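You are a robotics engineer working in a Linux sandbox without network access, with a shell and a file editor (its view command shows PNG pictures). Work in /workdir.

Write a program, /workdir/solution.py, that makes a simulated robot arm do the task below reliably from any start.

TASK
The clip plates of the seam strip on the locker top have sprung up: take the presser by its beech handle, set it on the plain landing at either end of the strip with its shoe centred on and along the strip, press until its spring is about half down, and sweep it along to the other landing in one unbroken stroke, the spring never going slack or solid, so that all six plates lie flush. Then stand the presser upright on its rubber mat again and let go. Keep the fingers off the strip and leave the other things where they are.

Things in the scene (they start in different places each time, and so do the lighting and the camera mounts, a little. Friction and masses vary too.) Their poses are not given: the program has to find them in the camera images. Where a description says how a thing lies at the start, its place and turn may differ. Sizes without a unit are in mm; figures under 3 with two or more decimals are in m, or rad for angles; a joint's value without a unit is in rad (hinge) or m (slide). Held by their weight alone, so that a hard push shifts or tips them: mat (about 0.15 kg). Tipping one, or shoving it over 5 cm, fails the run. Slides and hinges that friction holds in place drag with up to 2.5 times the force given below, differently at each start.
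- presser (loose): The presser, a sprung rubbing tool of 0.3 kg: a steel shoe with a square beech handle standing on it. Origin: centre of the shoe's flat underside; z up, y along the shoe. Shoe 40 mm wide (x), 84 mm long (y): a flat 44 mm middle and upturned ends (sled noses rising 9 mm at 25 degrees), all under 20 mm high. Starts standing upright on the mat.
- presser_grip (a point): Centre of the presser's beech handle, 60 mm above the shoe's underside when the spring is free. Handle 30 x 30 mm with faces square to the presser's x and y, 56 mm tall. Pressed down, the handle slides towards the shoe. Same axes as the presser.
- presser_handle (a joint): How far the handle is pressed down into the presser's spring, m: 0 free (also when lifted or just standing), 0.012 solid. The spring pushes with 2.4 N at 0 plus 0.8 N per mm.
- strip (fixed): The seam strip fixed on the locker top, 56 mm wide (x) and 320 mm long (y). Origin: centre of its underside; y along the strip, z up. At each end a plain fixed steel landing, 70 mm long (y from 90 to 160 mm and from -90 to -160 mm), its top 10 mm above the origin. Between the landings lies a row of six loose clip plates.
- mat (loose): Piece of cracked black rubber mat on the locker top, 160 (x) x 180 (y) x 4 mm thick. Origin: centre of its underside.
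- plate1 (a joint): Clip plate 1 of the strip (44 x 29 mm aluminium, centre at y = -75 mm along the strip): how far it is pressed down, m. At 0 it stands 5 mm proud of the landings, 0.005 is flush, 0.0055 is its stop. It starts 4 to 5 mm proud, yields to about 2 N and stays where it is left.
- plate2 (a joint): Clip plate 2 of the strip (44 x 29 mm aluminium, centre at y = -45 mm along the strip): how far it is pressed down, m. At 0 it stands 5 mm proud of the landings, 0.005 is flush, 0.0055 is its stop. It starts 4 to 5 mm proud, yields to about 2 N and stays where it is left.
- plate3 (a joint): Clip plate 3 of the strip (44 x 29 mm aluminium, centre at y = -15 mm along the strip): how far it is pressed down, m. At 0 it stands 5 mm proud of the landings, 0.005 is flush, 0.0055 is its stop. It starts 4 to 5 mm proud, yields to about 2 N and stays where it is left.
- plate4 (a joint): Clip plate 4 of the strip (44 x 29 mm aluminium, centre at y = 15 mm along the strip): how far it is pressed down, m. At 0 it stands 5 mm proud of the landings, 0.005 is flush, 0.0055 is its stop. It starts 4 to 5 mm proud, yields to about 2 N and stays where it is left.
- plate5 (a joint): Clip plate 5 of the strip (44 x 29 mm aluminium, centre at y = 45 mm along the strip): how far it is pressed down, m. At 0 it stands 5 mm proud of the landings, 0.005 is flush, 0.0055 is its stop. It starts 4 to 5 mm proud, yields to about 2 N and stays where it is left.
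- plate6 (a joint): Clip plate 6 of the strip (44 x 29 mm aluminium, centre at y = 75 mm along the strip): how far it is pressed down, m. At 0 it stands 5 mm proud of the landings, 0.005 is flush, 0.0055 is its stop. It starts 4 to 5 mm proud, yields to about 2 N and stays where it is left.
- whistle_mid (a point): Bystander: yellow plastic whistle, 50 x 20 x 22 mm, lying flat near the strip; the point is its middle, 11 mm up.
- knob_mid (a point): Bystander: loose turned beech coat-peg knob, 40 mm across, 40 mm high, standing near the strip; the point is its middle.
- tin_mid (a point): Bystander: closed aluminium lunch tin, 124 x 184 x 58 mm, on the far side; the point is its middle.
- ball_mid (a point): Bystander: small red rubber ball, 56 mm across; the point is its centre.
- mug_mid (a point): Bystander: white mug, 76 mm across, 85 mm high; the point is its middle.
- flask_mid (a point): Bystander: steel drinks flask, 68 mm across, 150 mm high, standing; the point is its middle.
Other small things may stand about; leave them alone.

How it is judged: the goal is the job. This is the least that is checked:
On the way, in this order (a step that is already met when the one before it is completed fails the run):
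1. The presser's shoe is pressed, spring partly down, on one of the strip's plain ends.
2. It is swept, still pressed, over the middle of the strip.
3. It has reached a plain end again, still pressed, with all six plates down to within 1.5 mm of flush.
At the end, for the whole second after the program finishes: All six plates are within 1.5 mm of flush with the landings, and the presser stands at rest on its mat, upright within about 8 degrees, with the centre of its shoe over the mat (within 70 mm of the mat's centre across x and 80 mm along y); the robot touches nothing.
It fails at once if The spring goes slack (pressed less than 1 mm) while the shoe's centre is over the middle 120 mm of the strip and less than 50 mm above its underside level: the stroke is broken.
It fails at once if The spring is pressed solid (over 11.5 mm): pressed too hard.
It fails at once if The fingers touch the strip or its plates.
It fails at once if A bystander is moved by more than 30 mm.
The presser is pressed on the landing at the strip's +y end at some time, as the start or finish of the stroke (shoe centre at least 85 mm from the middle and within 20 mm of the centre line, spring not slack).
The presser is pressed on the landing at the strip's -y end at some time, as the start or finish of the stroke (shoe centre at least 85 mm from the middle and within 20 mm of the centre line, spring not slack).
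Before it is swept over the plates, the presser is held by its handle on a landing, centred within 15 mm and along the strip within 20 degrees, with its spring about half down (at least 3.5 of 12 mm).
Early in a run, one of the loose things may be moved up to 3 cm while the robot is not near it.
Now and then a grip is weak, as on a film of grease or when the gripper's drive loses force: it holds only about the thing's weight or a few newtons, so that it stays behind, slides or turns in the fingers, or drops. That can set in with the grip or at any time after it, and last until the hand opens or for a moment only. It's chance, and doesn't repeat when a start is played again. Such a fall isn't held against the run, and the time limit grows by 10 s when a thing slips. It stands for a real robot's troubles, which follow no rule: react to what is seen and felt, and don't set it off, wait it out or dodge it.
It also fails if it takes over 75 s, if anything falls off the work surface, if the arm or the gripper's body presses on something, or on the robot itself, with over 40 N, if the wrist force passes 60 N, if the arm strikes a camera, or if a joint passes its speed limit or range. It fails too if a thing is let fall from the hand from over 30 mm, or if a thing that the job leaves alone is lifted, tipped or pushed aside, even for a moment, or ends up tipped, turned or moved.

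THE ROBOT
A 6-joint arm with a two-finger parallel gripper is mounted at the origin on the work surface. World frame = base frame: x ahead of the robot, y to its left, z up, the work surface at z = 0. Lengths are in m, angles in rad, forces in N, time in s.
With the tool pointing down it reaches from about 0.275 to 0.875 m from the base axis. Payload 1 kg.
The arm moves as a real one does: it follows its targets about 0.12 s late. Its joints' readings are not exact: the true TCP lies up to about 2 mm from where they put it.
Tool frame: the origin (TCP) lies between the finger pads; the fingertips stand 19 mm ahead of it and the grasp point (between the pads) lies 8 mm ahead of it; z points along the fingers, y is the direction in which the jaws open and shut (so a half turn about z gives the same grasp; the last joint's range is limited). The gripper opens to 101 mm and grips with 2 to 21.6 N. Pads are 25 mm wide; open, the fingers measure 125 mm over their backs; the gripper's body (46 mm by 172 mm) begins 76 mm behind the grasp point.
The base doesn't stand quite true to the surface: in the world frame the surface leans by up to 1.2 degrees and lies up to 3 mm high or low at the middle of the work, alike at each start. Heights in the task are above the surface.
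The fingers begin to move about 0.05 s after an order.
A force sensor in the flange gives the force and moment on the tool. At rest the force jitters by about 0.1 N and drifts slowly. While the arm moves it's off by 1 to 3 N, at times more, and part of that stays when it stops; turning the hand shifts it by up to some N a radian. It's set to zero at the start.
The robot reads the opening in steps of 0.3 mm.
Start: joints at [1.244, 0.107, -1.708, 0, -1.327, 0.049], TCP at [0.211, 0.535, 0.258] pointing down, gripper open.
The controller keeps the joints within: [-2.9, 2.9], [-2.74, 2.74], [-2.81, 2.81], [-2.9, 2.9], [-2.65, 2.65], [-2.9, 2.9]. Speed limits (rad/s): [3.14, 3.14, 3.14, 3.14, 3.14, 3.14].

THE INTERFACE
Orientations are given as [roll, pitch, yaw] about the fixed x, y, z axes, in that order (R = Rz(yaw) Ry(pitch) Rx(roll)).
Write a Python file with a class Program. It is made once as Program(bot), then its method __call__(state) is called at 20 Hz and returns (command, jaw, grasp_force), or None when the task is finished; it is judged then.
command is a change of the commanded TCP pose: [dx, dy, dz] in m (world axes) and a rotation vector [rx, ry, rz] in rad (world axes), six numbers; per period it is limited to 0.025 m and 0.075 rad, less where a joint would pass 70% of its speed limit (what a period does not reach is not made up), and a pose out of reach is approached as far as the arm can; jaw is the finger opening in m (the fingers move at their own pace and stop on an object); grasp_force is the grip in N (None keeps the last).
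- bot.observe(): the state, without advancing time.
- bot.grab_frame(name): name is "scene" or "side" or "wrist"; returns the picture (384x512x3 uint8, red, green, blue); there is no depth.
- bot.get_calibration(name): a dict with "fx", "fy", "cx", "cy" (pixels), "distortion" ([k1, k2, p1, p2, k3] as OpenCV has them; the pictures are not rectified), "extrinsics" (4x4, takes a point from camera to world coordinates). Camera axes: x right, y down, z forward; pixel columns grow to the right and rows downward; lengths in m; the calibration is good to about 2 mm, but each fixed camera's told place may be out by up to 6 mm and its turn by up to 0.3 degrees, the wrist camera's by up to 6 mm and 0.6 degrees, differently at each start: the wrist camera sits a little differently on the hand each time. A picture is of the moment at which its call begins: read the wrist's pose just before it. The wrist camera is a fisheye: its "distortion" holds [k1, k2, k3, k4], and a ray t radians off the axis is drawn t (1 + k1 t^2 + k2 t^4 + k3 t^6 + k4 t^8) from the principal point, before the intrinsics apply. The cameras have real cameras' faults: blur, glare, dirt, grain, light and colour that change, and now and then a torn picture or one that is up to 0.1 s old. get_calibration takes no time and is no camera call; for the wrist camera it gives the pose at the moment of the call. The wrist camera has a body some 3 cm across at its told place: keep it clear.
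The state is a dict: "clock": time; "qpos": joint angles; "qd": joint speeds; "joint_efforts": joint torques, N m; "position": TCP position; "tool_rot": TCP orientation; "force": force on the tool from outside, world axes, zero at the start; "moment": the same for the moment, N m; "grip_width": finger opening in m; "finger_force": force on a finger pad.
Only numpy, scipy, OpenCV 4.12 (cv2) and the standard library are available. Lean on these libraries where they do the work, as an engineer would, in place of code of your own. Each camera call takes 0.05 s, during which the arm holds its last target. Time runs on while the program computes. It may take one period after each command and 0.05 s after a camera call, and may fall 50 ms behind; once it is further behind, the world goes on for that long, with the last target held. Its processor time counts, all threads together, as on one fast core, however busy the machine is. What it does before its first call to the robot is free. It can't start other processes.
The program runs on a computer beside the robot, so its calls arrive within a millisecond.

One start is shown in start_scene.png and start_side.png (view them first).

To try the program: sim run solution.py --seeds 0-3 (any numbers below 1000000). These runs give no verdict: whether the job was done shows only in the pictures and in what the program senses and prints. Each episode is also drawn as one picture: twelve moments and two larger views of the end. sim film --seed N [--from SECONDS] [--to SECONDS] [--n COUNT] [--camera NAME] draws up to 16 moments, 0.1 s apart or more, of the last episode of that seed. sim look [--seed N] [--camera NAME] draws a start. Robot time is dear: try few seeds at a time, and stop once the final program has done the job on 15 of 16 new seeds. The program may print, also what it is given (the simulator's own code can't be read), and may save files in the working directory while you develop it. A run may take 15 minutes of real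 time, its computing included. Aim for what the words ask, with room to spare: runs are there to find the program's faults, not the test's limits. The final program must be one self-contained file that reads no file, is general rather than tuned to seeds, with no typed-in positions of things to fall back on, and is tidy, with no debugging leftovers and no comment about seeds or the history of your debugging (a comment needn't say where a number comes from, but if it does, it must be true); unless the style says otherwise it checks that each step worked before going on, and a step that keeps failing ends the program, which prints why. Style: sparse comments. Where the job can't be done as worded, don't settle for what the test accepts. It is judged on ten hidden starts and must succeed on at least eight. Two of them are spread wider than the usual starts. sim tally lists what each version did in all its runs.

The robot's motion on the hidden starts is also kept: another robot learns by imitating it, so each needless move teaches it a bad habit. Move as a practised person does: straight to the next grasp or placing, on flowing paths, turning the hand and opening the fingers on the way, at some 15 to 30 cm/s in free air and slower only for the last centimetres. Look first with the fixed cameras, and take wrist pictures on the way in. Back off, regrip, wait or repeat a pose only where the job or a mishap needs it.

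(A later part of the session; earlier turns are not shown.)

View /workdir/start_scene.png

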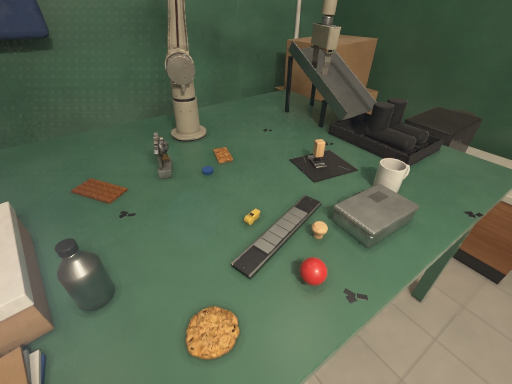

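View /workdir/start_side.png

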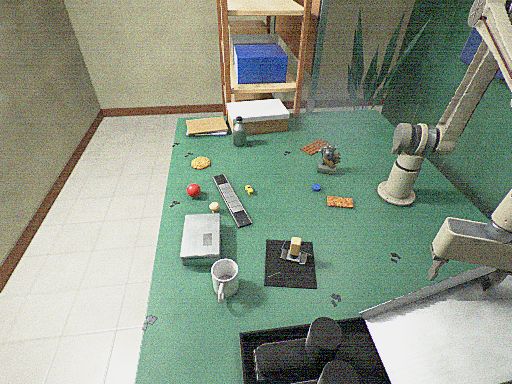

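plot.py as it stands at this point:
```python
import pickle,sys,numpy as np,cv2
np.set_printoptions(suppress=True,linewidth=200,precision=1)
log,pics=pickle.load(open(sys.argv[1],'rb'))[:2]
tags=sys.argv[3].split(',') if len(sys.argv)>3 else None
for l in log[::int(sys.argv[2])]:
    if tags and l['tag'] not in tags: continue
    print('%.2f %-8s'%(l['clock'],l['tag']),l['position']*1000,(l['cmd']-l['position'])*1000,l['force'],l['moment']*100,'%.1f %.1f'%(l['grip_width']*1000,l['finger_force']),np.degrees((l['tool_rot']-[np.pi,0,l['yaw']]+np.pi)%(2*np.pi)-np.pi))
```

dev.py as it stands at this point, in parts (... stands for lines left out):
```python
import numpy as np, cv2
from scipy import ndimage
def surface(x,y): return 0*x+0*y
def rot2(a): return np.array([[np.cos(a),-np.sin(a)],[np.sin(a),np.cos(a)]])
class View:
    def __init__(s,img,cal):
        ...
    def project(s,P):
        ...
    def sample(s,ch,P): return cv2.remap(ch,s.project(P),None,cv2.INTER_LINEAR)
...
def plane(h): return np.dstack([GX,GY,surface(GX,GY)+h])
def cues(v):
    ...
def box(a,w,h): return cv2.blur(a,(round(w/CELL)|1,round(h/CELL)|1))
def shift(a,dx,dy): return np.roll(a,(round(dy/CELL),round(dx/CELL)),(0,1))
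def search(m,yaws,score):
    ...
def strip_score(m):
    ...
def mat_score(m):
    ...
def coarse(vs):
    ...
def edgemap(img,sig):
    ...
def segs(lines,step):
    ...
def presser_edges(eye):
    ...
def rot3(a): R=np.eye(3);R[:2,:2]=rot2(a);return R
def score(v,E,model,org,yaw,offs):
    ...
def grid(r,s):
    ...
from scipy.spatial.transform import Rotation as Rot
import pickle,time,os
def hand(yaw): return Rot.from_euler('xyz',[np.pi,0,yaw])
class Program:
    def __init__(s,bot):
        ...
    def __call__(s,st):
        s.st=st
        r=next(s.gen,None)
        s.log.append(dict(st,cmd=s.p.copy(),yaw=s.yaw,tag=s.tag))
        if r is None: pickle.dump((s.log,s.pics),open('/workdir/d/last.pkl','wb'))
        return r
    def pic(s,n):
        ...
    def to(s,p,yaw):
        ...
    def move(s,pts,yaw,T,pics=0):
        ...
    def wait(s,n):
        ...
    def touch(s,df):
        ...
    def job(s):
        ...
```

```bash
cd /workdir; cat > solution.py <<'E'
"""Take the sprung presser, sweep it along the seam strip and stand it back on its mat."""
from collections import namedtuple
from itertools import count

import cv2
import numpy as np
from scipy.spatial.transform import Rotation

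PERIOD = 0.05
START_TCP = np.array([0.211, 0.535, 0.258])
EXIT_STEP = np.array([0.055, 0.0, 0.04])    # takes the fingers out over the chute's wall
SURFACE_SLOPE = np.array([0.015, 0.013])    # lean of the work surface in the base frame
SURFACE_AT_BASE = -0.005

MAT_TOP, LANDING_TOP = 0.004, 0.010
STROKE_START, STROKE_END = 0.126, 0.122     # shoe centre from the strip's middle
GRASP_HEIGHT = 0.076                        # TCP above the shoe's underside
CARRY_HEIGHT = 0.075
JAW_OPEN, GRIP_FORCE = 0.07, 21.5
SPRING_RATE = 800.0
PRESS_FORCE = 2.2 + 2.4 + 0.006 * SPRING_RATE   # shoe's weight, preload, half the travel
CRUISE, SWEEP_SPEED, TOUCH_SPEED, TURN_RATE = 0.27, 0.09, 0.02, 1.3
GOOD_FIT = 0.36

Pose = namedtuple("Pose", "p R")
FLIP = Rotation.from_rotvec([np.pi, 0, 0])
LEAN = Rotation.from_rotvec([SURFACE_SLOPE[1], -SURFACE_SLOPE[0], 0])
UP = LEAN.apply([0, 0, 1])


class GiveUp(Exception):
    pass


class Dropped(Exception):
    pass


def surface(x, y):
    return SURFACE_AT_BASE + SURFACE_SLOPE[0] * x + SURFACE_SLOPE[1] * y


def standing(x, y, yaw, height=0.0):
    return Pose(np.array([x, y, surface(x, y) + height]), LEAN * Rotation.from_rotvec([0, 0, yaw]))


def heading(R):
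    x, y, _ = R.apply([1, 0, 0])
    return np.arctan2(y, x)


def nearest_half_turn(R, yaw):
    return R if np.cos(heading(R) - yaw) >= 0 else R * Rotation.from_rotvec([0, 0, np.pi])


def blend(R0, R1, share):
    return R0 * Rotation.from_rotvec((R0.inv() * R1).as_rotvec() * share)


def limited(v, size):
    return v * min(1.0, size / (np.linalg.norm(v) + 1e-12))


def span(reach, step):
    n = round(reach / step)
    return np.arange(-n, n + 1) * step


def lattice(xs=(0,), ys=(0,), zs=(0,)):
    """All combinations of the given mm values, in m."""
    return np.stack(np.meshgrid(xs, ys, zs), -1).reshape(-1, 3) / 1000.0


def turns(axis, degrees):
    return Rotation.from_euler(axis, np.reshape(degrees, (-1, 1)), degrees=True)


def rounded(points, radius=0.06):
    """A polyline with its corners rounded off, and the length along it."""
    t = np.linspace(0, 1, 16)[:, None]
    path = [points[0]]
    for i in range(1, len(points) - 1):
        before, corner, after = points[i - 1:i + 2]
        a = corner + limited((before - corner) * (0.8 if i == 1 else 0.5), radius)
        b = corner + limited((after - corner) * (0.8 if i == len(points) - 2 else 0.5), radius)
        path.extend((1 - t) ** 2 * a + 2 * t * (1 - t) * corner + t ** 2 * b)
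    path = np.array(path + [points[-1]])
    return path, np.r_[0, np.cumsum(np.linalg.norm(np.diff(path, axis=0), axis=1) + 1e-9)]


# Edge models: lines in mm, sampled into points (m) and their directions.

def sample_lines(lines, step):
    points, directions = [], []
    for a, b in np.array(lines, float):
        length = np.linalg.norm(b - a)
        n = max(1, round(length / step))
        points.append(a + np.outer((np.arange(n) + 0.5) / n, b - a))
        directions.append(np.tile((b - a) / length, (n, 1)))
    return np.vstack(points) / 1000, np.vstack(directions)


def mirrored(lines, axis):
    return list(lines) + list(np.array(lines, float) * (1 - 2 * np.eye(3)[axis]))


def fourfold(lines):
    return mirrored(mirrored(lines, 0), 1)


PRESSER_EDGES = sample_lines(fourfold(
    [((14.5, 0, z), (14.5, 12, z)) for z in (32, 88)]
    + [((0, 14.5, z), (12, 14.5, z)) for z in (32, 88)]
    + [((14, 14, 34), (14, 14, 86)), ((20, 0, 8), (20, 22, 8)), ((20, 22, 4), (20, 42, 11)),
       ((0, 22, 8), (19, 22, 8)), ((0, 42, 11), (19, 42, 11))]), 4)
STRIP_EDGES = sample_lines(fourfold(
    [((28, 0, 9), (28, 160, 9)), ((22, 0, 14), (22, 90, 14)), ((22, 90, 10), (22, 160, 10))]), 10)
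STRIP_EDGES = tuple(map(np.vstack, zip(STRIP_EDGES, sample_lines(fourfold(
    [((0, 160, 9), (26, 160, 9))] + [((0, y, 14), (21, y, 14)) for y in (30, 60, 90)]), 5))))
MAT_EDGES = sample_lines(fourfold([((80, 0, 3), (80, 90, 3)), ((0, 90, 3), (80, 90, 3))]), 8)
FINGER_OUTLINE = [(-12.5, 0, -3), (-12.5, 0, 15), (12.5, 0, 15), (12.5, 2.5, 16), (12.5, 7.5, 16),
                  (12.5, 7.5, -13), (12.5, 12.7, -31), (12.5, 11, -57), (12.5, 37, -57)]
FINGER_EDGES = sample_lines(list(zip(FINGER_OUTLINE, FINGER_OUTLINE[1:])), 3)


def presser_model(eye):
    """The presser's edges that its handle does not hide from an eye in its own frame."""
    points, directions = PRESSER_EDGES
    corners = np.array([[-0.0135, -0.0135, 0.033], [0.0135, 0.0135, 0.087]])
    reach = (corners[:, None] - points) / (eye - points + 1e-9)
    hidden = np.maximum(reach.min(0).max(1), 0) < reach.max(0).min(1)
    return points[~hidden], directions[~hidden]


def strip_model(eye):
    return STRIP_EDGES


def mat_model(eye):
    return MAT_EDGES


def finger_edges(width):
    points, directions = FINGER_EDGES
    points = points + [0, width / 2, 0]
    return np.r_[points, points * [1, -1, 1]], np.r_[directions, directions * [1, -1, 1]]


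class View:
    """A picture with its camera model."""

    def __init__(self, image, calibration, blur):
        self.image = image.astype(np.float32)
        self.calibration = calibration
        extrinsics = np.array(calibration["extrinsics"])
        self.axes, self.eye = extrinsics[:3, :3], extrinsics[:3, 3]
        self.edges = self.edge_field(blur)
        self.clear = np.ones(image.shape[:2], np.uint8)

    def edge_field(self, blur):
        """Colour edges as double-angle vectors whose length saturates at 1."""
        smooth = np.sqrt(cv2.GaussianBlur(self.image, (0, 0), blur) + 10)
        gx, gy = (cv2.Sobel(smooth, -1, *order, scale=1 / 8) for order in ((1, 0), (0, 1)))
        xx, yy, xy = (cv2.transform(a, np.ones((1, 3))) for a in (gx * gx, gy * gy, gx * gy))
        size = np.sqrt(xx + yy) + 1e-6
        weight = 1 / (size * (size + 0.6 / blur))
        return cv2.merge([(yy - xx) * weight, -2 * xy * weight])

    def to_camera(self, points):
        return ((points - self.eye) @ self.axes).T.astype(np.float32)

    def pixels(self, x, y, z):
        """Radial camera model, written out because cv2.projectPoints is too slow for the searches."""
        c = self.calibration
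        k = [float(v) for v in c["distortion"]]
        z = np.maximum(z, 1e-3)
        r = np.sqrt(x * x + y * y) + 1e-9
        if len(k) == 4:
            t = np.arctan(r / z)
            s = t * t
            gain = t / r * (1 + s * (k[0] + s * (k[1] + s * (k[2] + s * k[3]))))
        else:
            s = np.minimum(r / z, 1.3) ** 2
            gain = (1 + s * (k[0] + s * (k[1] + s * k[4]))) / z
        return float(c["fx"]) * gain * x + float(c["cx"]), float(c["fy"]) * gain * y + float(c["cy"])

    def project(self, points):
        return np.stack(self.pixels(*self.to_camera(points)), -1)

    def sample(self, channel, points):
        pixels = self.project(points.reshape(-1, 3)).reshape(*points.shape[:-1], 2)
        return cv2.remap(channel, pixels, None, cv2.INTER_LINEAR)

    def hide(self, points):
        outline = cv2.convexHull(np.int32(self.project(points)))
        cv2.fillConvexPoly(self.clear, outline, 0)
        cv2.polylines(self.clear, [outline], True, 0, 12)
        self.edges *= self.clear[..., None]

    def visible_share(self, model, pose):
        points = pose.R.apply(model(pose.R.inv().apply(self.eye - pose.p))[0]) + pose.p
        return self.sample(self.clear, points[None]).mean()

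    def scores(self, model, pose, rotations, shifts):
        """Edge agreement of a model for each rotation and shift in its own frame."""
        moves = (pose.R.apply(shifts) @ self.axes).T.astype(np.float32)
        table = []
        for R in (pose.R * rotations).as_matrix():
            points, directions = model((self.eye - pose.p) @ R)
            points = points @ R.T + pose.p
            du, dv = (self.project(points + 0.002 * directions @ R.T) - self.project(points)).T
            angle = 2 * np.arctan2(dv, du)
            u, v = self.pixels(*(self.to_camera(points)[:, None] + moves[:, :, None]))
            found = cv2.remap(self.edges, u, v, cv2.INTER_LINEAR).reshape(len(shifts), -1)
            table.append(np.einsum("kn,n->k", found, np.c_[np.cos(angle), np.sin(angle)].ravel()) / len(angle))
        return np.array(table)

    def fit(self, model, pose, *stages):
        """Grid search through the (rotations, shifts) stages; returns the pose and its score."""
        for rotations, shifts in stages:
            table = self.scores(model, pose, rotations, shifts)
            i, j = np.unravel_index(table.argmax(), table.shape)
            pose = Pose(pose.p + pose.R.apply(shifts[j]), pose.R * rotations[i])
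        return pose, table[i, j]


def planar(turn, turn_step, reach, step):
    return turns("z", span(turn, turn_step)), lattice(span(reach, step), span(reach, step))


def fit_together(views, model, pose, rotations, shifts):
    """One rotation for all views, but a shift for each, as their mounts err."""
    tables = np.array([view.scores(model, pose, rotations, shifts) for view in views])
    i = tables.max(2).sum(0).argmax()
    shift = shifts[tables[:, i].argmax(1)].mean(0)
    return Pose(pose.p + pose.R.apply(shift), pose.R * rotations[i]), tables[:, i].max()


# Coarse search on a map of the surface, from the fixed cameras.

CELL = 0.004
MAP_X, MAP_Y = np.meshgrid(np.arange(0.12, 0.92, CELL), np.arange(-0.56, 0.56, CELL))


def map_level(height):
    return np.dstack([MAP_X, MAP_Y, surface(MAP_X, MAP_Y) + height])


def colour_maps(view):
    """Maps of what is not green surface, what is dark, and what stands up in beech colour."""
    image = cv2.GaussianBlur(view.image, (0, 0), 0.7) + 4
    seen = view.sample(image, map_level(0)[::3, ::3]).reshape(-1, 3)
    greenness = seen[:, 1] / (seen[:, 0] + seen[:, 2] + 1)
    relative = image / np.median(seen[greenness > np.median(greenness)], 0)
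    r, g, b = cv2.split(np.log(relative * np.float32([0.6, 1, 0.75])))
    foreign = np.clip(1 - (g - (r + b) / 2) / 0.4, 0, 1)
    dark = np.clip((0.85 - relative[..., 1]) / 0.3, 0, 1) * np.clip(1.5 * foreign, 0, 1)
    r, g, b = cv2.split(np.log(image))
    beech = (np.clip((r - g + 0.05) / 0.1, 0, 1) * np.clip((0.7 - r + g) / 0.2, 0, 1)
             * np.clip((r - b - 0.1) / 0.25, 0, 1) * np.clip((relative[..., 0] - 0.75) / 0.5, 0, 1))
    return (view.sample(foreign, map_level(0.008)), view.sample(dark, map_level(MAT_TOP)),
            np.mean([view.sample(beech, map_level(h)) for h in (0.042, 0.056, 0.07, 0.084)], 0))


def box_mean(image, width, length):
    return cv2.blur(image, (round(width / CELL) | 1, round(length / CELL) | 1))


def either_side(image, distance, axis):
    return [np.roll(image, sign * round(distance / CELL), axis) for sign in (1, -1)]


def strip_response(image):
    third, end = box_mean(image, 0.044, 0.1), box_mean(image, 0.044, 0.02)
    a, b = either_side(third, 0.108, 0)
    inside = (a + b + third) / 6 + np.minimum(np.minimum(a, b), third) / 2
    flanks = np.maximum(*either_side(box_mean(image, 0.016, 0.3), 0.044, 1))
    return inside - flanks + 0.15 * (sum(either_side(end, 0.148, 0)) - sum(either_side(end, 0.176, 0)))


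def mat_response(image):
    border = 3.5 * box_mean(image, 0.2, 0.22) - 2.5 * box_mean(image, 0.168, 0.188)
    return box_mean(image, 0.152, 0.172) - border


def search_map(image, response, step_degrees):
    size = int(np.hypot(*image.shape))
    results = []
    for yaw in np.radians(np.arange(-90, 90, step_degrees)):
        R = Rotation.from_rotvec([0, 0, yaw]).as_matrix()[:2, :2]
        warp = np.c_[R, np.array(image.shape[::-1]) / 2 - R @ [size / 2, size / 2]]
        turned = cv2.warpAffine(image, warp, (size, size), flags=cv2.INTER_LINEAR | cv2.WARP_INVERSE_MAP)
        _, score, _, peak = cv2.minMaxLoc(response(turned))
        results.append((score, *(warp @ [*peak, 1] * CELL + [MAP_X[0, 0], MAP_Y[0, 0]]), yaw))
    score, x, y, yaw = max(results)
    return standing(x, y, yaw), score


def locate_all(views):
    """Poses of strip, mat and presser, or None if one of them is not made out."""
    foreign, dark, beech = zip(*map(colour_maps, views))
    foreign, dark = np.mean(foreign, 0), np.mean(dark, 0)
    strip, strip_score = search_map(foreign, strip_response, 4)
    strip, _ = fit_together(views, strip_model, strip, *planar(3.5, 0.5, 15, 1.5))
    mat, mat_score = search_map((foreign + dark) / 2, mat_response, 12)
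    mat, _ = fit_together(views, mat_model, mat, *planar(8, 2, 15, 3))
    handle = cv2.GaussianBlur(np.sqrt((beech[0] + 0.02) * (beech[1] + 0.02)), (0, 0), 2)
    peak = (handle * (np.hypot(MAP_X - mat.p[0], MAP_Y - mat.p[1]) < 0.12)).argmax()
    presser = standing(MAP_X.flat[peak], MAP_Y.flat[peak], 0, MAT_TOP)
    presser, presser_score = fit_together(views, presser_model, presser, *planar(90, 5, 16, 2))
    if min(strip_score, mat_score, presser_score) > 0.25:
        return strip, mat, presser
    return None


class Track:
    """A pose estimate that follows the median of its last three sightings."""

    def __init__(self, pose):
        self.pose = pose
        self.sightings = []

    def add(self, pose):
        self.sightings = self.sightings[-2:] + [pose]
        recent = self.sightings if len(self.sightings) == 3 else [pose]
        offsets = [(pose.R.inv() * other.R).as_rotvec() for other in recent]
        self.pose = Pose(np.median([other.p for other in recent], 0),
                         pose.R * Rotation.from_rotvec(np.median(offsets, 0)))

    def confirmed(self):
        return sum(np.linalg.norm(seen.p - self.pose.p) < 0.004
                   and (seen.R.inv() * self.pose.R).magnitude() < 0.08 for seen in self.sightings) >= 2


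class Program:
    MOUNT_ERRORS = lattice(span(8, 1), span(8, 1), span(9, 1.5))

    def __init__(self, bot):
        self.bot = bot
        self.state = None
        self.target = None
        self.jaw = JAW_OPEN
        self.speed = 0.0
        self.mount_votes = np.zeros(len(self.MOUNT_ERRORS))
        self.mount_error = np.zeros(3)
        self.strip = self.mat = self.presser = None
        self.hang = None        # the held presser's origin in the tool frame
        self.slipped = False
        self.steps = self.job()

    def __call__(self, state):
        self.state = state
        try:
            return next(self.steps, None)
        except GiveUp as reason:
            print("Stopped:", reason)
            return None

    # Moving

    def tool(self):
        return Pose(np.array(self.state["position"]), Rotation.from_euler("xyz", self.state["tool_rot"]))

    def push(self):
        return float(np.dot(self.state["force"], UP))

    def command(self, p=None, R=None):
        step = np.zeros(3) if p is None else limited(p - self.target.p, 0.0245)
        turn = np.zeros(3) if R is None else limited((R * self.target.R.inv()).as_rotvec(), 0.074)
        self.target = Pose(self.target.p + step, Rotation.from_rotvec(turn) * self.target.R)
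        return np.r_[step, turn], self.jaw, GRIP_FORCE

    def glide(self, aim, corners, look=None, margin=lambda: 0.0, interrupt=lambda: False):
        """Flow along a rounded path to aim(), which may shift with each look on the way.

        The hand keeps margin() short of the goal. Returns False if interrupted or kept waiting.
        """
        start, goal = self.target, aim()
        share, waited, led_to = 0.0, 0.0, self.bot.observe()["clock"]
        for tick in count():
            if look and tick % 4 == 3:
                look()
            if interrupt() or waited > 2.5:
                return False
            # A picture holds the target for an extra period, so the step before it leads further.
            lead = self.state["clock"] + PERIOD * (1.5 if look and tick % 4 == 2 else 1)
            dt, led_to = np.clip(lead - led_to, PERIOD / 2, 1.6 * PERIOD), lead
            wanted = aim()
            goal = Pose(goal.p + limited(0.35 * (wanted.p - goal.p), 0.005), blend(goal.R, wanted.R, 0.3))
            path, along = rounded([start.p, *corners(start.p, goal.p), goal.p])
            length = along[-1]
            turning = max(length - 0.05, length / 2)
            angle = (start.R.inv() * goal.R).magnitude()
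            settled = (np.linalg.norm(wanted.p - goal.p) < 0.006
                       and (wanted.R.inv() * self.target.R).magnitude() < 0.15)
            left = max((1 - share) * length - max(margin(), 0 if settled else 0.035), 0)
            self.speed = min(self.speed + 0.8 * dt, CRUISE, TOUCH_SPEED + 3.5 * left)
            if share * length < turning:
                self.speed = min(self.speed, TURN_RATE * turning / (1.25 * angle + 1e-6))
            share += min(self.speed * dt, left) / length
            waited += dt * (left < 1e-4)
            s = share * length
            turned = min(s / turning, 1)
            turned -= 0.25 * np.sin(2 * np.pi * turned) / (2 * np.pi)
            yield self.command(np.array([np.interp(s, along, c) for c in path.T]), blend(start.R, goal.R, turned))
            if share > 1 - 1e-6:
                return True

    def open_jaws(self):
        self.jaw, self.hang, self.speed = JAW_OPEN, None, 0.0
        for _ in range(20):
            if self.state["grip_width"] > 0.048:
                return
            yield self.command()
        raise GiveUp("the fingers do not open")

    def close_jaws(self):
        self.jaw, self.speed = 0.0, 0.0
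        steady = 0
        for _ in range(24):
            width = self.state["grip_width"]
            yield self.command()
            steady = steady + 1 if width < 0.05 and abs(self.state["grip_width"] - width) < 0.0005 else 0
            if steady >= 2:
                break
        if not 0.027 < self.state["grip_width"] < 0.034:
            raise Dropped("the fingers did not close squarely on the handle")
        tool = self.tool()
        self.hang = tool.R.inv().apply(self.presser.pose.p - tool.p) * [1, 0, 1]
        self.slipped = False

    # Looking

    def fixed_views(self):
        return [View(self.bot.grab_frame(name), self.bot.get_calibration(name), 0.7) for name in ("scene", "side")]

    def wrist_view(self, calibrate=False):
        """A wrist picture and the tool's pose in it; the open fingers show how the camera really sits."""
        self.state = self.bot.observe()
        tool, width = self.tool(), self.state["grip_width"]
        calibration = self.bot.get_calibration("wrist")
        view = View(self.bot.grab_frame("wrist"), calibration, 1.6)
        fingers = finger_edges(width)
        if calibrate and abs(width - self.jaw) < 0.001:
            self.mount_votes += view.scores(lambda eye: fingers, tool, turns("z", 0), self.MOUNT_ERRORS)[0]
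            self.mount_error = self.MOUNT_ERRORS[self.mount_votes.argmax()]
        view.eye = view.eye - tool.R.apply(self.mount_error)
        for finger in np.split(fingers[0], 2):
            view.hide(tool.R.apply(finger) + tool.p)
        self.state = self.bot.observe()
        return view, tool

    def survey(self):
        for _ in range(4):
            found = locate_all(self.fixed_views())
            if found:
                self.strip, self.mat, self.presser = map(Track, found)
                return
        raise GiveUp("cannot make out the strip, the mat and the presser")

    def sight_presser(self):
        view, _ = self.wrist_view(calibrate=True)
        pose = self.presser.pose
        if view.visible_share(presser_model, pose) < 0.75:
            return
        wide = planar(6, 3, 15, 2.5) if self.presser.confirmed() else planar(18, 6, 45, 3)
        pose, score = view.fit(presser_model, pose, wide, (turns("z", [0, 90]), lattice()), planar(4, 1, 3, 0.75))
        if score > GOOD_FIT:
            self.presser.add(Pose(pose.p, nearest_half_turn(pose.R, heading(self.presser.pose.R))))

    def sight_load(self, view, tool):
        """Follow the presser's slide in the fingers, then blank it out of the view."""
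        def held():
            return Pose(tool.p + tool.R.apply(self.hang), tool.R * FLIP)

        pose, score = view.fit(presser_model, held(),
                               (turns("z", 0), lattice(span(3, 1), span(2, 1), span(24, 1))))
        slide = tool.R.inv().apply(pose.p - held().p)
        if score > GOOD_FIT and abs(slide[2]) > 0.005:
            self.hang[2] += slide[2]
            self.slipped = True
        view.hide(held().R.apply(PRESSER_EDGES[0]) + held().p)

    def sight_while_carrying(self, track, model, wide):
        view, tool = self.wrist_view()
        self.sight_load(view, tool)
        share = view.visible_share(model, track.pose)
        if share > 0.3:
            pose, score = view.fit(model, track.pose, wide, planar(1, 0.25, 2.25, 0.75))
            if score > 0.7 * GOOD_FIT * share:
                track.add(pose)

    # The job

    def grasp_pose(self):
        p, R = self.presser.pose
        return Pose(p + R.apply([0, 0, GRASP_HEIGHT]), R * FLIP)

    def pick(self, first_corners):
        axis = self.presser.pose.R.apply([0, 0, 1])
        arrived = yield from self.glide(
            self.grasp_pose, lambda start, goal: [*first_corners, goal + 0.12 * axis], self.sight_presser,
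            margin=lambda: 0.0 if self.presser.confirmed() else 0.05)
        if not arrived:
            raise Dropped("the presser is not where it was seen")
        yield from self.close_jaws()

    def check_grip(self):
        if self.state["grip_width"] < 0.024:
            raise Dropped("the presser slid out of the fingers")
        return False

    def carry(self, place, look):
        """Carry the presser to just above the pose place()."""
        def aim():
            p, R = place()
            return Pose(p + 0.009 * UP - (R * FLIP).apply(self.hang), R * FLIP)

        def corners(start, goal):
            return [np.r_[p[:2], surface(*p[:2]) + CARRY_HEIGHT + GRASP_HEIGHT] for p in (start, goal)]

        if not (yield from self.glide(aim, corners, look, interrupt=self.check_grip)):
            raise GiveUp("the place to set the presser down keeps shifting")

    def touch_down(self):
        """Lower until the shoe bears; returns the force reading with the presser hanging free."""
        readings = [self.push()]
        for _ in range(40):
            yield self.command(self.target.p - TOUCH_SPEED * PERIOD * UP)
            self.check_grip()
            hanging = np.median(readings[-9:-2] or readings)
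            readings.append(self.push())
            if readings[-1] > hanging + 2.4:
                self.speed = 0.0
                return hanging
        raise Dropped("felt nothing under the shoe")

    def press(self, hanging):
        """Press the spring half down; False if the handle slides in the fingers instead."""
        touched, settled = self.tool().p, 0
        for _ in range(40):
            error = (hanging + PRESS_FORCE - self.push()) / SPRING_RATE
            settled = settled + 1 if abs(error) < 0.0009 else 0
            if settled >= 3:
                return True
            if (touched - self.tool().p) @ UP > 0.0095:
                break
            yield self.command(self.target.p - np.clip(0.18 * error, -0.001, 0.001) * UP)
        return False

    def stroke(self, hanging, travel):
        """Sweep by travel at a steady pressing force; True if the shoe stayed down all the way."""
        start, length = self.target.p, np.linalg.norm(travel)
        gone, speed, sunk, errors = 0.0, 0.0, 0.0, []
        while gone < length:
            speed = min(speed + 0.3 * PERIOD, SWEEP_SPEED, 0.015 + np.sqrt(0.4 * (length - gone)))
            gone = min(gone + speed * PERIOD, length)
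            errors.append((hanging + PRESS_FORCE - self.push()) / SPRING_RATE)
            sunk = np.clip(sunk + np.clip(0.12 * errors[-1], -0.001, 0.0006), -0.005, 0.02)
            yield self.command(start + travel * gone / length - sunk * UP)
        for _ in range(3):
            yield self.command()
        worst = np.abs(np.convolve(errors, np.ones(3) / 3, "valid")).max()
        return worst < 0.003 and abs(sunk) < 0.005

    def landing(self, end):
        p, R = self.strip.pose
        return Pose(p + R.apply([0, end * STROKE_START, LANDING_TOP]), R)

    def nearer_end(self):
        p, R = self.strip.pose
        return np.sign(R.apply([0, 1, 0]) @ (self.target.p - p))

    def regrip(self, place):
        """Let the presser stand where it is and take a fresh hold."""
        print("The handle slipped in the fingers: taking a new grip.")
        tool = self.tool()
        x, y, _ = tool.p + tool.R.apply(self.hang)
        self.presser = Track(standing(x, y, heading(tool.R), place))
        yield from self.open_jaws()
        self.sight_presser()
        yield from self.glide(self.grasp_pose, lambda start, goal: [])
        yield from self.close_jaws()

    def sweep(self):
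        end = self.nearer_end()
        yield from self.carry(lambda: self.landing(end),
                              lambda: self.sight_while_carrying(self.strip, strip_model, planar(2, 1, 14, 2)))
        hanging = yield from self.touch_down()
        for _ in range(4):
            if not self.slipped and (yield from self.press(hanging)):
                travel = self.strip.pose.R.apply([0, -self.nearer_end() * (STROKE_START + STROKE_END), 0])
                if (yield from self.stroke(hanging, travel)):
                    return
            yield from self.regrip(LANDING_TOP)
        raise GiveUp("cannot keep the spring half down through a stroke")

    def put_back(self):
        R = self.target.R * FLIP
        yield from self.carry(lambda: Pose(self.mat.pose.p + MAT_TOP * UP, R),
                              lambda: self.sight_while_carrying(self.mat, mat_model, planar(9, 3, 42, 3)))
        yield from self.touch_down()
        tool = self.tool()
        x, y, _ = tool.p + tool.R.apply(self.hang)
        self.presser = Track(standing(x, y, heading(tool.R), MAT_TOP))
        self.target_back = None
        yield from self.open_jaws()
        clear = Pose(self.target.p + 0.07 * UP, self.target.R)
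        yield from self.glide(lambda: clear, lambda start, goal: [], self.sight_presser)

    def job(self):
        yaw = self.state["tool_rot"][2]
        self.target = Pose(START_TCP, Rotation.from_euler("xyz", [np.pi, 0, yaw]))
        self.survey()
        p, R = self.presser.pose
        self.presser = Track(Pose(p, nearest_half_turn(R, (yaw + heading(self.strip.pose.R)) / 2)))
        try:
            yield from self.pick([START_TCP + EXIT_STEP])
            yield from self.sweep()
            yield from self.put_back()
        except Dropped as e:
            raise GiveUp(e)
E
cat > wrap.py <<'E'

import pickle as _pk, time as _t, sys as _sys
_P=Program
_fits=[]
_of=View.fit
def _fit(s,model,pose,*st):
    r=_of(s,model,pose,*st); _fits.append((_B.observe()['clock'],model.__name__,r[0].p,heading(r[0].R),float(r[1]),r[0].p-pose.p,pose.R.inv().apply(r[0].p-pose.p),float(s.visible_share(model,r[0])))); return r
View.fit=_fit
class _Bot:
    def __init__(s,b,o): s.b=b; s.o=o
    def observe(s): return s.b.observe()
    def get_calibration(s,n): return s.b.get_calibration(n)
    def grab_frame(s,n):
        st=s.b.observe(); c=s.b.get_calibration(n); im=s.b.grab_frame(n); s.o.pics.append((n,s.o.tag(),st,c,im)); return im
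class Program(_P):
    def __init__(s,bot):
        global _B; _B=bot; _fits.clear()
        s.log=[]; s.pics=[]; s.last=''; super().__init__(_Bot(bot,s))
    def tag(s):
        g=s.steps; n=[]
        try:
            while g is not None and g.gi_frame is not None: n.append(g.gi_code.co_name); g=g.gi_yieldfrom
        except Exception: pass
        n=[a for a in n if a not in('job','glide')]
        if n: s.last='.'.join(n[-2:])
        return s.last
    def __call__(s,st):
        t=_t.process_time(); r=None
        try:
            r=super().__call__(st)
            if r is not None and 'HOOK' in globals(): r=HOOK(s,st,r)
        finally:
            s.log.append(dict(st,cmd=s.target.p.copy(),yaw=heading(s.target.R),tag=s.tag(),cpu=_t.process_time()-t,hang=None if s.hang is None else s.hang.copy(),mount=s.mount_error))
            if r is None or st['clock']>73:
                _pk.dump((s.log,s.pics,_fits),open('/workdir/d/last.pkl','wb'))
        return r
E
cat > go.sh <<'E'
#!/bin/bash
cd /workdir; cat solution.py wrap.py $HOOK > dev.py
for s in "$@"; do rm -f d/last.pkl; sim run dev.py --seeds $s | grep -v '^1 run'; cp d/last.pkl d/r$s$SUF.pkl; done
E
chmod +x go.sh
cat > fits.py <<'E'
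import pickle,sys,numpy as np
np.set_printoptions(suppress=True,linewidth=200,precision=1)
log,pics,fits=pickle.load(open(sys.argv[1],'rb'))
for t,n,p,y,sc,d,dl,sh in fits:
    l=min(log,key=lambda l:abs(l['clock']-t+.05))
    print('%.2f %-16s %-8s'%(t,l['tag'],n[:7]),p*1000,'yaw %.1f sc %.2f share %.2f'%(np.degrees(y),sc,sh),dl*1000,'mount',l['mount']*1000,'cpu %.0f'%(l['cpu']*1000))
E
./go.sh 9; python3 fits.py d/r9.pkl; python3 plot.py d/r9.pkl 3
```

```text
seed 9: ran (14.97 s, 0.38 s of it while the program computed)
  peaks (forces smoothed over 0.04 s; joint_speed as a share of its limit): {'wrist_N': 11.12, 'joint_speed': 0.19}
seed 9 drawn, picture: /workdir/pics/film_15_9.png
1.43 pick             presser  [600.6 234.1  11.1] yaw 21.0 sc 0.41 share 0.83 [ 8.3 -8.3  0. ] mount [0. 2. 0.] cpu 68
1.68 pick             presser  [599.4 232.8  11. ] yaw 21.0 sc 0.56 share 1.00 [-1.5 -0.7  0. ] mount [0. 2. 0.] cpu 88
1.93 pick             presser  [597.1 231.9  11. ] yaw 20.0 sc 0.58 share 1.00 [-2.5 -0.   0. ] mount [0. 2. 0.] cpu 50
2.17 pick             presser  [596.4 231.7  11. ] yaw 21.0 sc 0.55 share 1.00 [-3.3 -0.   0. ] mount [0. 2. 0.] cpu 49
2.42 pick             presser  [595.  230.3  10.9] yaw 21.0 sc 0.46 share 1.00 [-2.5 -0.7  0. ] mount [0. 2. 0.] cpu 55
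2.67 pick             presser  [593.1 231.2  10.9] yaw 20.0 sc 0.51 share 1.00 [-3.2  0.7  0. ] mount [0. 2. 0.] cpu 56
2.92 pick             presser  [591.7 230.7  10.9] yaw 21.0 sc 0.51 share 1.00 [-3.2  0.7  0. ] mount [0. 2. 0.] cpu 42
3.17 pick             presser  [592.1 231.2  10.9] yaw 21.0 sc 0.50 share 1.00 [-0.7  0.7 -0. ] mount [0. 2. 0.] cpu 50
3.98 sweep.carry      presser  [591.1 230.5   8.9] yaw 21.0 sc 0.37 share 0.65 [-1.  0. -2.] mount [0. 2. 0.] cpu 36
4.22 sweep.carry      presser  [586.9 225.6  43.6] yaw 19.9 sc 0.35 share 0.65 [-1.  0. -2.] mount [0. 2. 0.] cpu 55
4.22 sweep.carry      strip_m  [645.8 -79.7   3.7] yaw 13.0 sc 0.20 share 0.35 [  2. -14.   0.] mount [0. 2. 0.] cpu 55
4.47 sweep.carry      presser  [597.7 174.2  76.6] yaw 17.2 sc 0.33 share 0.66 [-2.  1. -5.] mount [0. 2. 0.] cpu 43
4.47 sweep.carry      strip_m  [645.2 -77.    3.7] yaw 13.5 sc 0.29 share 0.58 [-0.   2.7 -0. ] mount [0. 2. 0.] cpu 43
4.72 sweep.carry      presser  [605.9 105.   74.8] yaw 14.6 sc 0.34 share 0.66 [-2.  1. -5.] mount [0. 2. 0.] cpu 53
4.72 sweep.carry      strip_m  [645.1 -82.    3.6] yaw 13.2 sc 0.35 share 0.70 [-1.3 -4.7  0. ] mount [0. 2. 0.] cpu 53
4.97 sweep.carry      presser  [616.5  50.1  57.6] yaw 13.3 sc 0.32 share 0.65 [-1.  0. -2.] mount [0. 2. 0.] cpu 43
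4.97 sweep.carry      strip_m  [644.6 -82.7   3.6] yaw 13.5 sc 0.40 share 0.72 [-1.2 -2.8 -0. ] mount [0. 2. 0.] cpu 43
5.22 sweep.carry      presser  [614.6  42.3  30.4] yaw 13.4 sc 0.31 share 0.65 [-1.  0. -2.] mount [0. 2. 0.] cpu 40
5.22 sweep.carry      strip_m  [643.8 -82.2   3.6] yaw 13.5 sc 0.37 share 0.67 [-1.3  0.   0. ] mount [0. 2. 0.] cpu 40
9.78 put_back.carry   presser  [ 673.8 -201.8    3.7] yaw 13.6 sc 0.26 share 0.64 [-3. -1. -3.] mount [0. 2. 0.] cpu 36
10.03 put_back.carry   presser  [ 657.9 -196.7   22. ] yaw 13.3 sc 0.27 share 0.66 [-3. -1. -7.] mount [0. 2. 0.] cpu 30
10.28 put_back.carry   presser  [ 654.7 -151.    71.4] yaw 13.3 sc 0.27 share 0.65 [-2.  0. -4.] mount [0. 2. 0.] cpu 26
10.53 put_back.carry   presser  [633.1 -86.7  69. ] yaw 13.3 sc 0.27 share 0.65 [-3. -0. -6.] mount [0. 2. 0.] cpu 68
10.53 put_back.carry   mat_mod  [545.3 209.8   5.9] yaw 16.2 sc 0.29 share 0.44 [-6.  -9.7 -0. ] mount [0. 2. 0.] cpu 68
10.78 put_back.carry   presser  [613.8 -22.7  71.6] yaw 13.4 sc 0.29 share 0.67 [-2.  1. -4.] mount [0. 2. 0.] cpu 47
10.78 put_back.carry   mat_mod  [546.5 210.9   5.9] yaw 15.7 sc 0.41 share 0.63 [1.5 0.8 0. ] mount [0. 2. 0.] cpu 47
11.03 put_back.carry   presser  [594.2  40.2  71.6] yaw 13.4 sc 0.33 share 0.66 [-2.  1. -5.] mount [0. 2. 0.] cpu 62
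11.03 put_back.carry   mat_mod  [547.8 212.    6. ] yaw 15.5 sc 0.55 share 0.88 [ 1.5  0.7 -0. ] mount [0. 2. 0.] cpu 62
11.28 put_back.carry   presser  [574.9 104.6  72.4] yaw 13.4 sc 0.35 share 0.66 [-2.  1. -5.] mount [0. 2. 0.] cpu 58
11.28 put_back.carry   mat_mod  [548.8 213.9   6. ] yaw 15.5 sc 0.49 share 0.77 [3.  2.3 0. ] mount [0. 2. 0.] cpu 58
11.53 put_back.carry   presser  [557.  169.7  71.8] yaw 13.4 sc 0.35 share 0.66 [-2.  1. -5.] mount [0. 2. 0.] cpu 66
11.53 put_back.carry   mat_mod  [550. 215.   6.] yaw 15.5 sc 0.38 share 0.68 [ 3.   2.2 -0. ] mount [0. 2. 0.] cpu 66
11.78 put_back.carry   presser  [547.5 208.9  43.7] yaw 13.5 sc 0.36 share 0.65 [-1. -0. -2.] mount [0. 2. 0.] cpu 55
11.78 put_back.carry   mat_mod  [550.8 215.2   6.1] yaw 15.7 sc 0.41 share 0.73 [ 2.3  0.7 -0. ] mount [0. 2. 0.] cpu 55
12.03 put_back.carry   presser  [549.  212.9  23.4] yaw 13.4 sc 0.36 share 0.65 [-1.  0. -2.] mount [0. 2. 0.] cpu 55
12.03 put_back.carry   mat_mod  [550.6 215.9   6.1] yaw 15.0 sc 0.40 share 0.70 [0.7 0.8 0. ] mount [0. 2. 0.] cpu 55
13.07 put_back         presser  [550.8 215.7  10.1] yaw 13.5 sc 0.46 share 0.98 [ 0.8  0.8 -0. ] mount [0. 2. 0.] cpu 74
13.32 put_back         presser  [551.  215.   10.1] yaw 13.5 sc 0.52 share 1.00 [ 0.  -0.8  0. ] mount [0. 2. 0.] cpu 71
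13.57 put_back         presser  [551.  215.   10.1] yaw 13.5 sc 0.53 share 1.00 [0. 0. 0.] mount [0. 2. 0.] cpu 45
0.00 pick     [210.5 535.  252. ] [ 0.9 -0.   6.3] [0. 0. 0.] [ 0.1 -0.4 -0.3] 100.7 0.0 [0.1 0.5 0. ]
0.62 pick     [210.5 534.6 252.1] [28.1 -1.  24.4] [-1.8  0.2 -1. ] [ 1.4  8.6 -1. ] 91.9 0.0 [0.2 0.7 2.1]
0.82 pick     [233.7 534.4 272.4] [ 45.5 -16.6  16.6] [-2.3  1.1 -0.2] [ 6.7 17.8  0.2] 71.1 0.0 [0.2 0.2 3.6]
1.02 pick     [282.1 518.1 288.5] [ 33.7 -29.4  -4.7] [-0.1  1.3  0.6] [ 6.9 -1.  -0.4] 70.1 0.0 [-0.  -0.4  3.6]
1.23 pick     [325.6 481.6 281.9] [ 28.9 -28.9  -9. ] [ 0.9 -1.6 -0.9] [-15.6 -10.3  -0.7] 70.1 0.0 [-0.1 -0.2  3.9]
1.38 pick     [352.7 456.5 274.2] [ 41.9 -40.3 -12.2] [ 0.5 -1.  -0.6] [-5.5 -2.2  0.6] 70.1 0.0 [ 0.  -0.3  5.7]
1.57 pick     [390.  422.2 263.4] [ 40.6 -38.2 -10.8] [-2.1 -0.  -0.6] [12.5 15.4  1.1] 70.1 0.0 [ 0.2 -0.5  5.4]
1.77 pick     [433.  383.  252.4] [ 32.  -31.2  -9.2] [-1.5 -1.4 -1. ] [-0.6  4.9  1.2] 70.1 0.0 [ 0.1 -0.6  4.6]
1.98 pick     [474.5 344.  240.4] [ 29.5 -28.3  -7.9] [ 2.3 -2.7 -0.9] [ -9.1 -15.3   2. ] 70.1 0.0 [ 0.  -0.7  4.2]
2.12 pick     [502.  319.4 233.3] [ 40.2 -39.9 -11.6] [-0.2  0.  -0.5] [-0.1 -7.7  2.6] 70.1 0.0 [ 0.2 -0.9  5.1]
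2.33 pick     [537.6 284.5 221.5] [ 36.4 -35.6 -14.6] [-2.8  0.4 -1. ] [11.5 13.3  3.7] 70.1 0.0 [ 0.4 -0.7  4.1]
2.52 pick     [575.5 247.  204.1] [ 17.2 -15.7 -35.3] [-1.8 -2.7  0.6] [-8.6  7.8  3.7] 70.1 0.0 [ 0.3 -0.9  3. ]
2.73 pick     [596.1 230.1 157.5] [ -2.   -0.2 -35.3] [ 0.7 -1.1 -0.8] [  1.4 -11.6   4.2] 70.1 0.0 [ 0.3 -1.1  1.3]
2.88 pick     [596.3 229.8 125.2] [ -3.1   0.2 -25.6] [-0.7 -1.  -0.2] [ 3.1 -7.6  3.4] 70.1 0.0 [ 0.4 -1.1  0.2]
3.08 pick     [594.  228.8 100.1] [-1.7  1.  -9.7] [-2.2 -2.4 -0.5] [-1.5  2.9  4. ] 70.1 0.0 [ 0.4 -0.9 -0. ]
3.27 pick.close_jaws [592.8 229.4  90.1] [-1.2  0.6 -3.2] [-1.9 -1.4 -0.9] [-1.   1.2  4.2] 70.1 0.0 [ 0.4 -1.1  0. ]
3.42 pick.close_jaws [591.9 230.   87.1] [-0.4  0.  -0.2] [-1.7 -1.7 -0.6] [0.3 2.5 5.2] 61.3 0.0 [ 0.4 -1.1  0. ]
3.58 pick.close_jaws [592.1 230.1  87.2] [-0.6 -0.1 -0.3] [-1.4 -1.6 -0.8] [0.8 2.3 4.7] 40.4 0.0 [ 0.4 -1.2  0. ]
3.73 pick.close_jaws [592.  230.3  87.1] [-0.4 -0.3 -0.2] [-1.8 -1.8 -0.1] [-1.2 -1.2  4.2] 30.0 21.5 [ 0.4 -1.2  0.1]
3.88 sweep.carry [592.  230.3  87.1] [-0.4 -0.4 16.3] [-1.2 -1.8 -0.4] [ 2.6 -4.8  5.4] 30.0 21.5 [ 0.4 -1.1  0.5]
4.08 sweep.carry [586.1 228.   97.6] [  6.9 -10.5  43.3] [-1.2 -1.2 -5.8] [ 2.9 -3.5  4.9] 30.0 21.5 [ 0.4 -0.2  1.3]
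4.28 sweep.carry [595.  210.1 147.5] [  4.9 -44.4   9.6] [-2.  -1.4 -1.8] [-4.8 -2.7  3.6] 30.0 21.5 [ 0.4 -1.3  2.1]
4.42 sweep.carry [599.6 172.9 157.8] [  7.6 -62.2  -1.2] [-2.2 -0.4 -3.1] [ 3.6 12.3  4.4] 30.0 21.5 [ 0.5 -1.2  2.5]
4.62 sweep.carry [605.9 118.6 156.1] [  6.9 -53.6  -7.7] [-2.3  1.7 -3.3] [36.   7.2  5.1] 30.0 21.5 [ 0.7 -1.   1.5]
4.83 sweep.carry [614.1  62.8 149. ] [  1.4 -18.3 -23.6] [-1.6 -3.9 -2. ] [-21.4   7.2   4.6] 30.0 21.5 [ 0.3 -1.2  0.2]
5.03 sweep.carry [614.5  42.4 119.7] [  1.   -1.6 -11.3] [-1.  -3.5 -4.1] [-13.5  -0.8   4.1] 30.0 21.5 [ 0.5 -0.8 -0.2]
5.17 sweep.carry [615.5  41.7 108.6] [-0.3 -1.9 -8. ] [-1.7 -2.  -2.9] [-1.3 -7.1  5.7] 30.0 21.5 [ 0.6 -1.  -0. ]
5.38 sweep.touch_down [615.   40.6 100.9] [ 0.  -1.  -2.9] [-1.9 -1.9 -3.1] [0.1 2.9 5. ] 30.0 21.5 [ 0.5 -1.   0.1]
5.53 sweep.touch_down [615.6  40.1  98.4] [-0.5 -0.4 -3.5] [-2.  -2.1 -2.5] [-0.2 -0.8  5.7] 30.0 21.5 [ 0.5 -1.1  0.1]
5.67 sweep.touch_down [615.4  39.8  95.1] [-0.2 -0.1 -3.2] [-1.8 -2.2 -3. ] [-0.2  1.9  4.4] 30.0 21.5 [ 0.5 -1.   0.1]
5.83 sweep.touch_down [615.3  39.7  91.8] [-0.   0.1 -2.9] [-1.6 -2.1 -3. ] [0.2 0.7 5.2] 30.0 21.5 [ 0.5 -1.   0. ]
5.97 sweep.press [616.6  39.7  91.3] [-1.3  0.1 -5.4] [-2.6 -1.5  1.1] [-2.  22.   4.8] 30.0 21.5 [ 0.5 -1.2  0.1]
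6.12 sweep.press [617.1  39.7  89. ] [-1.8  0.1 -5.6] [-2.9 -2.   3.5] [-4.7 31.9  3.2] 30.0 21.5 [ 0.5 -1.2  0. ]
6.28 sweep.press [617.1  39.8  86.3] [-1.8  0.1 -4.2] [-3.3 -1.7  5.1] [-3.5 40.1  2.5] 30.0 21.5 [ 0.4 -1.2  0.1]
6.42 sweep.press [617.2  39.8  85. ] [-1.8  0.1 -3.3] [-3.6 -1.5  6.3] [-3.1 44.3  3.8] 30.0 21.5 [ 0.5 -1.2  0.1]
6.58 sweep.stroke [617.2  39.8  84.7] [-0.8 -4.3 -3.1] [-3.6 -1.2  6.5] [-0.6 46.5  2.9] 30.0 21.5 [ 0.5 -1.2  0.1]
6.72 sweep.stroke [618.5  37.6  84.4] [  0.5 -13.1  -3. ] [-3.1  0.1  6.5] [31.  28.6  2.9] 30.0 21.5 [ 0.6 -1.4  0.1]
6.88 sweep.stroke [621.   30.8  84.4] [  1.2 -19.4  -3. ] [-3.1  3.2  6.7] [93.  31.3  4. ] 30.0 21.5 [ 0.8 -1.5  0.1]
7.03 sweep.stroke [625.1  13.8  84.6] [  0.2 -15.5  -3.5] [-2.  -2.   5.5] [10.7 18.8  3.3] 30.0 21.5 [ 0.4 -1.5  0.1]
7.17 sweep.stroke [627.5   3.7  84.1] [  1.  -18.5  -3.2] [-3.2  1.9  6.6] [78.6 26.5  4.1] 30.0 21.5 [ 0.7 -1.5  0.1]
7.33 sweep.stroke [631.3 -11.5  84. ] [  0.3 -16.4  -3.3] [-2.8 -0.3  7.2] [48.2 16.2  5.5] 30.0 21.5 [ 0.5 -1.5  0.1]
7.47 sweep.stroke [634.1 -22.9  83.7] [  0.7 -18.2  -3.1] [-4.1  2.2  6.7] [79.8 18.3  6.9] 30.0 21.5 [ 0.7 -1.5  0.1]
7.62 sweep.stroke [637.6 -37.2  83.5] [  0.3 -17.   -3.1] [-3.1 -0.   6.4] [19.9  6.8  6. ] 30.0 21.5 [ 0.4 -1.5  0.3]
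7.78 sweep.stroke [640.7 -50.4  83.5] [  0.4 -16.9  -3.1] [-3.2  1.7  6.8] [66.9 12.2  6.4] 30.0 21.5 [ 0.6 -1.5  0.1]
7.92 sweep.stroke [643.6 -63.2  83.2] [  0.6 -17.2  -3.1] [-3.2 -0.4  6.4] [22.4 11.1  9.1] 30.0 21.5 [ 0.5 -1.4  0.3]
8.07 sweep.stroke [647.3 -77.6  83.3] [  0.1 -16.   -3.2] [-1.7  0.   7.1] [50.  10.8  6.5] 30.0 21.5 [ 0.5 -1.5  0.1]
8.22 sweep.stroke [649.4 -87.2  82.6] [  1.1 -19.6  -2.4] [-2.5  3.1  7.1] [102.4  20.2   6.2] 30.0 21.5 [ 0.8 -1.4  0.1]
8.38 sweep.stroke [ 653.6 -105.1   83.3] [  0.  -14.8  -3.2] [-2.3 -1.9  6.5] [14.   5.6  6.4] 30.0 21.5 [ 0.3 -1.5  0.2]
8.53 sweep.stroke [ 655.9 -114.9   82.6] [  0.9 -18.1  -2.4] [-3.8  1.8  7.4] [74.9 14.9  7. ] 30.0 21.5 [ 0.7 -1.4  0.2]
8.68 sweep.stroke [ 659.8 -130.8   83. ] [  0.2 -15.2  -2.8] [-2.3 -0.8  6.4] [22.1  4.8  6.4] 30.0 21.5 [ 0.4 -1.5  0.2]
8.82 sweep.stroke [ 662.7 -143.2   82.7] [  0.4 -16.   -2.6] [-2.7  0.4  6.4] [40.2  4.1  7.9] 30.0 21.5 [ 0.4 -1.4  0.2]
8.97 sweep.stroke [ 664.9 -150.9   81.8] [  1.4 -21.4  -1.7] [-3.1  1.8  6.4] [34.1 28.6  7. ] 30.0 21.5 [ 0.7 -1.2  0.5]
9.12 sweep.stroke [ 668.9 -171.    83.2] [  0.5 -14.5  -3.2] [-2.7 -0.6  7.2] [28.4 21.9  2.8] 30.0 21.5 [ 0.4 -1.4  0.1]
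9.28 sweep.stroke [ 672.  -182.9   82.4] [  0.3 -14.4  -2.2] [-2.3 -0.   6.9] [31.  16.9  2.6] 30.0 21.5 [ 0.4 -1.4  0.1]
9.43 sweep.stroke [ 674.8 -195.1   82.4] [-1.5 -6.2 -2.5] [-2.6 -0.5  6.8] [33.4 17.8  3.1] 30.0 21.5 [ 0.4 -1.4  0.1]
9.57 put_back.carry [ 676.  -200.9   82.3] [-2.7 -0.4 -0.4] [-2.6 -0.5  6.9] [30.2 15.9  2.6] 30.0 21.5 [ 0.4 -1.4  0. ]
9.72 put_back.carry [ 675.9 -200.9   82.9] [-3.1  1.  28.4] [-1.6 -0.4  5.7] [18.3 -3.3  5.4] 30.0 21.5 [ 0.4 -1.3  0.1]
9.93 put_back.carry [ 666.3 -199.    96.1] [-0.7 23.5 51.2] [-2.2 -2.3 -5.5] [-6.9  2.2  4.6] 30.0 21.5 [ 1.1 -0.1 -0.1]
10.12 put_back.carry [ 667.1 -175.2  146.7] [-14.7  44.1   7.3] [-1.  -1.9  0.7] [  2.2 -18.3   4.6] 30.0 21.5 [ 0.4 -1.3 -0.1]
10.32 put_back.carry [ 646.5 -119.5  148.6] [-9.4 40.1  6. ] [-1.1  0.1 -4.7] [27.3  3.3  6.1] 30.0 21.5 [ 0.9 -0.6  0.1]
10.47 put_back.carry [636.4 -86.7 151.2] [-15.1  57.6   3.7] [-2.8 -3.5 -3.4] [-15.2   7.9   5. ] 30.0 21.5 [ 0.5 -0.7 -0.1]
10.68 put_back.carry [621.9 -36.9 151.4] [-15.3  50.7   3.9] [-0.8 -5.8 -4.7] [-33.8 -18.6   5.1] 30.0 21.5 [ 0.4 -0.8 -0.1]
10.88 put_back.carry [604.3  15.5 152.6] [-11.3  43.1   3.1] [-1.7 -2.2 -2.3] [6.  8.8 5.3] 30.0 21.5 [ 0.7 -0.7 -0. ]
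11.07 put_back.carry [588.   69.5 153.2] [-10.9  40.5   2.9] [-4.1  1.5 -3.1] [32.5  4.1  6.5] 30.0 21.5 [ 0.7 -0.8  0.1]
11.22 put_back.carry [577.2 103.4 153.6] [-15.6  58.5   2.5] [-1.4 -2.4 -4.3] [1.1 2.9 5.6] 30.0 21.5 [ 0.5 -0.8 -0.1]
11.43 put_back.carry [562.8 152.8 154. ] [-12.6  48.7 -14.6] [-1.1 -6.2 -3.1] [-37.9 -10.8   5.5] 30.0 21.5 [ 0.3 -0.8 -0.1]
11.62 put_back.carry [549.6 201.4 138.1] [ -1.2  10.6 -22.4] [-3.8 -1.9 -3.4] [13.  12.9  5.5] 30.0 21.5 [ 0.7 -1.   0.1]
11.82 put_back.carry [546.3 210.3 109.3] [ 2.9  3.2 -8. ] [-2.8 -1.9 -4. ] [0.8 6.5 5. ] 30.0 21.5 [ 0.5 -0.6  0. ]
11.97 put_back.carry [549.8 212.4 101.6] [ 0.   1.7 -6.4] [-1.6 -1.7 -2.6] [ 6.4 -9.7  5.2] 30.0 21.5 [ 0.5 -1.1 -0. ]
12.18 put_back.touch_down [549.8 213.1  95. ] [ 0.1  1.  -2.8] [-2.  -2.2 -2.9] [-0.6  5.4  5. ] 30.0 21.5 [ 0.5 -1.   0. ]
12.32 put_back.touch_down [550.8 213.9  93.1] [-0.9  0.1 -3.8] [-1.8 -2.  -2.8] [0.4 1.3 4.5] 30.0 21.5 [ 0.5 -1.1  0. ]
12.47 put_back.touch_down [550.  213.9  89.2] [-0.1  0.2 -2.9] [-2.4 -1.5 -2.7] [0.4 1.9 5.8] 30.0 21.5 [ 0.5 -1.   0. ]
12.62 put_back.open_jaws [550.2 214.1  86.4] [-0.2  0.1 -2.2] [-2.5 -1.3 -0.1] [3.2 1.8 5.7] 30.0 21.5 [ 0.5 -1.   0. ]
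12.78 put_back.open_jaws [551.8 214.7  86. ] [-1.9 -0.5 -1.7] [-1.9 -2.6 -0.3] [-1.2  0.2  6.9] 38.8 0.0 [ 0.5 -1.3  0.1]
12.93 put_back [550.9 214.4  84.9] [-1.  -0.4  5.4] [-1.9 -2.4 -0.3] [0.  1.6 5.4] 59.3 0.0 [ 0.5 -1.1  0. ]
13.12 put_back [546.6 212.6  92.9] [ 2.8  1.1 30.6] [-3.5 -3.2 -0.5] [-5.8 10.9  5.8] 69.8 0.0 [ 0.4 -0.5  0. ]
13.28 put_back [548.8 213.5 119.7] [ 0.3 -0.2 23.9] [-2.2 -2.8  0.3] [-2.7  4.1  4.6] 70.1 0.0 [ 0.5 -1.   0.1]
13.47 put_back [549.3 214.  141.8] [-0.4 -0.7  9.9] [-2.5 -1.3 -1. ] [ 1.  -0.7  5.4] 70.1 0.0 [ 0.6 -1.1  0.1]
13.68 put_back [549.1 213.5 151.5] [-0.2 -0.3  2.8] [-1.6 -2.1 -0.7] [ 0.7 -2.2  5.5] 70.1 0.0 [ 0.5 -1.1  0.1]
```

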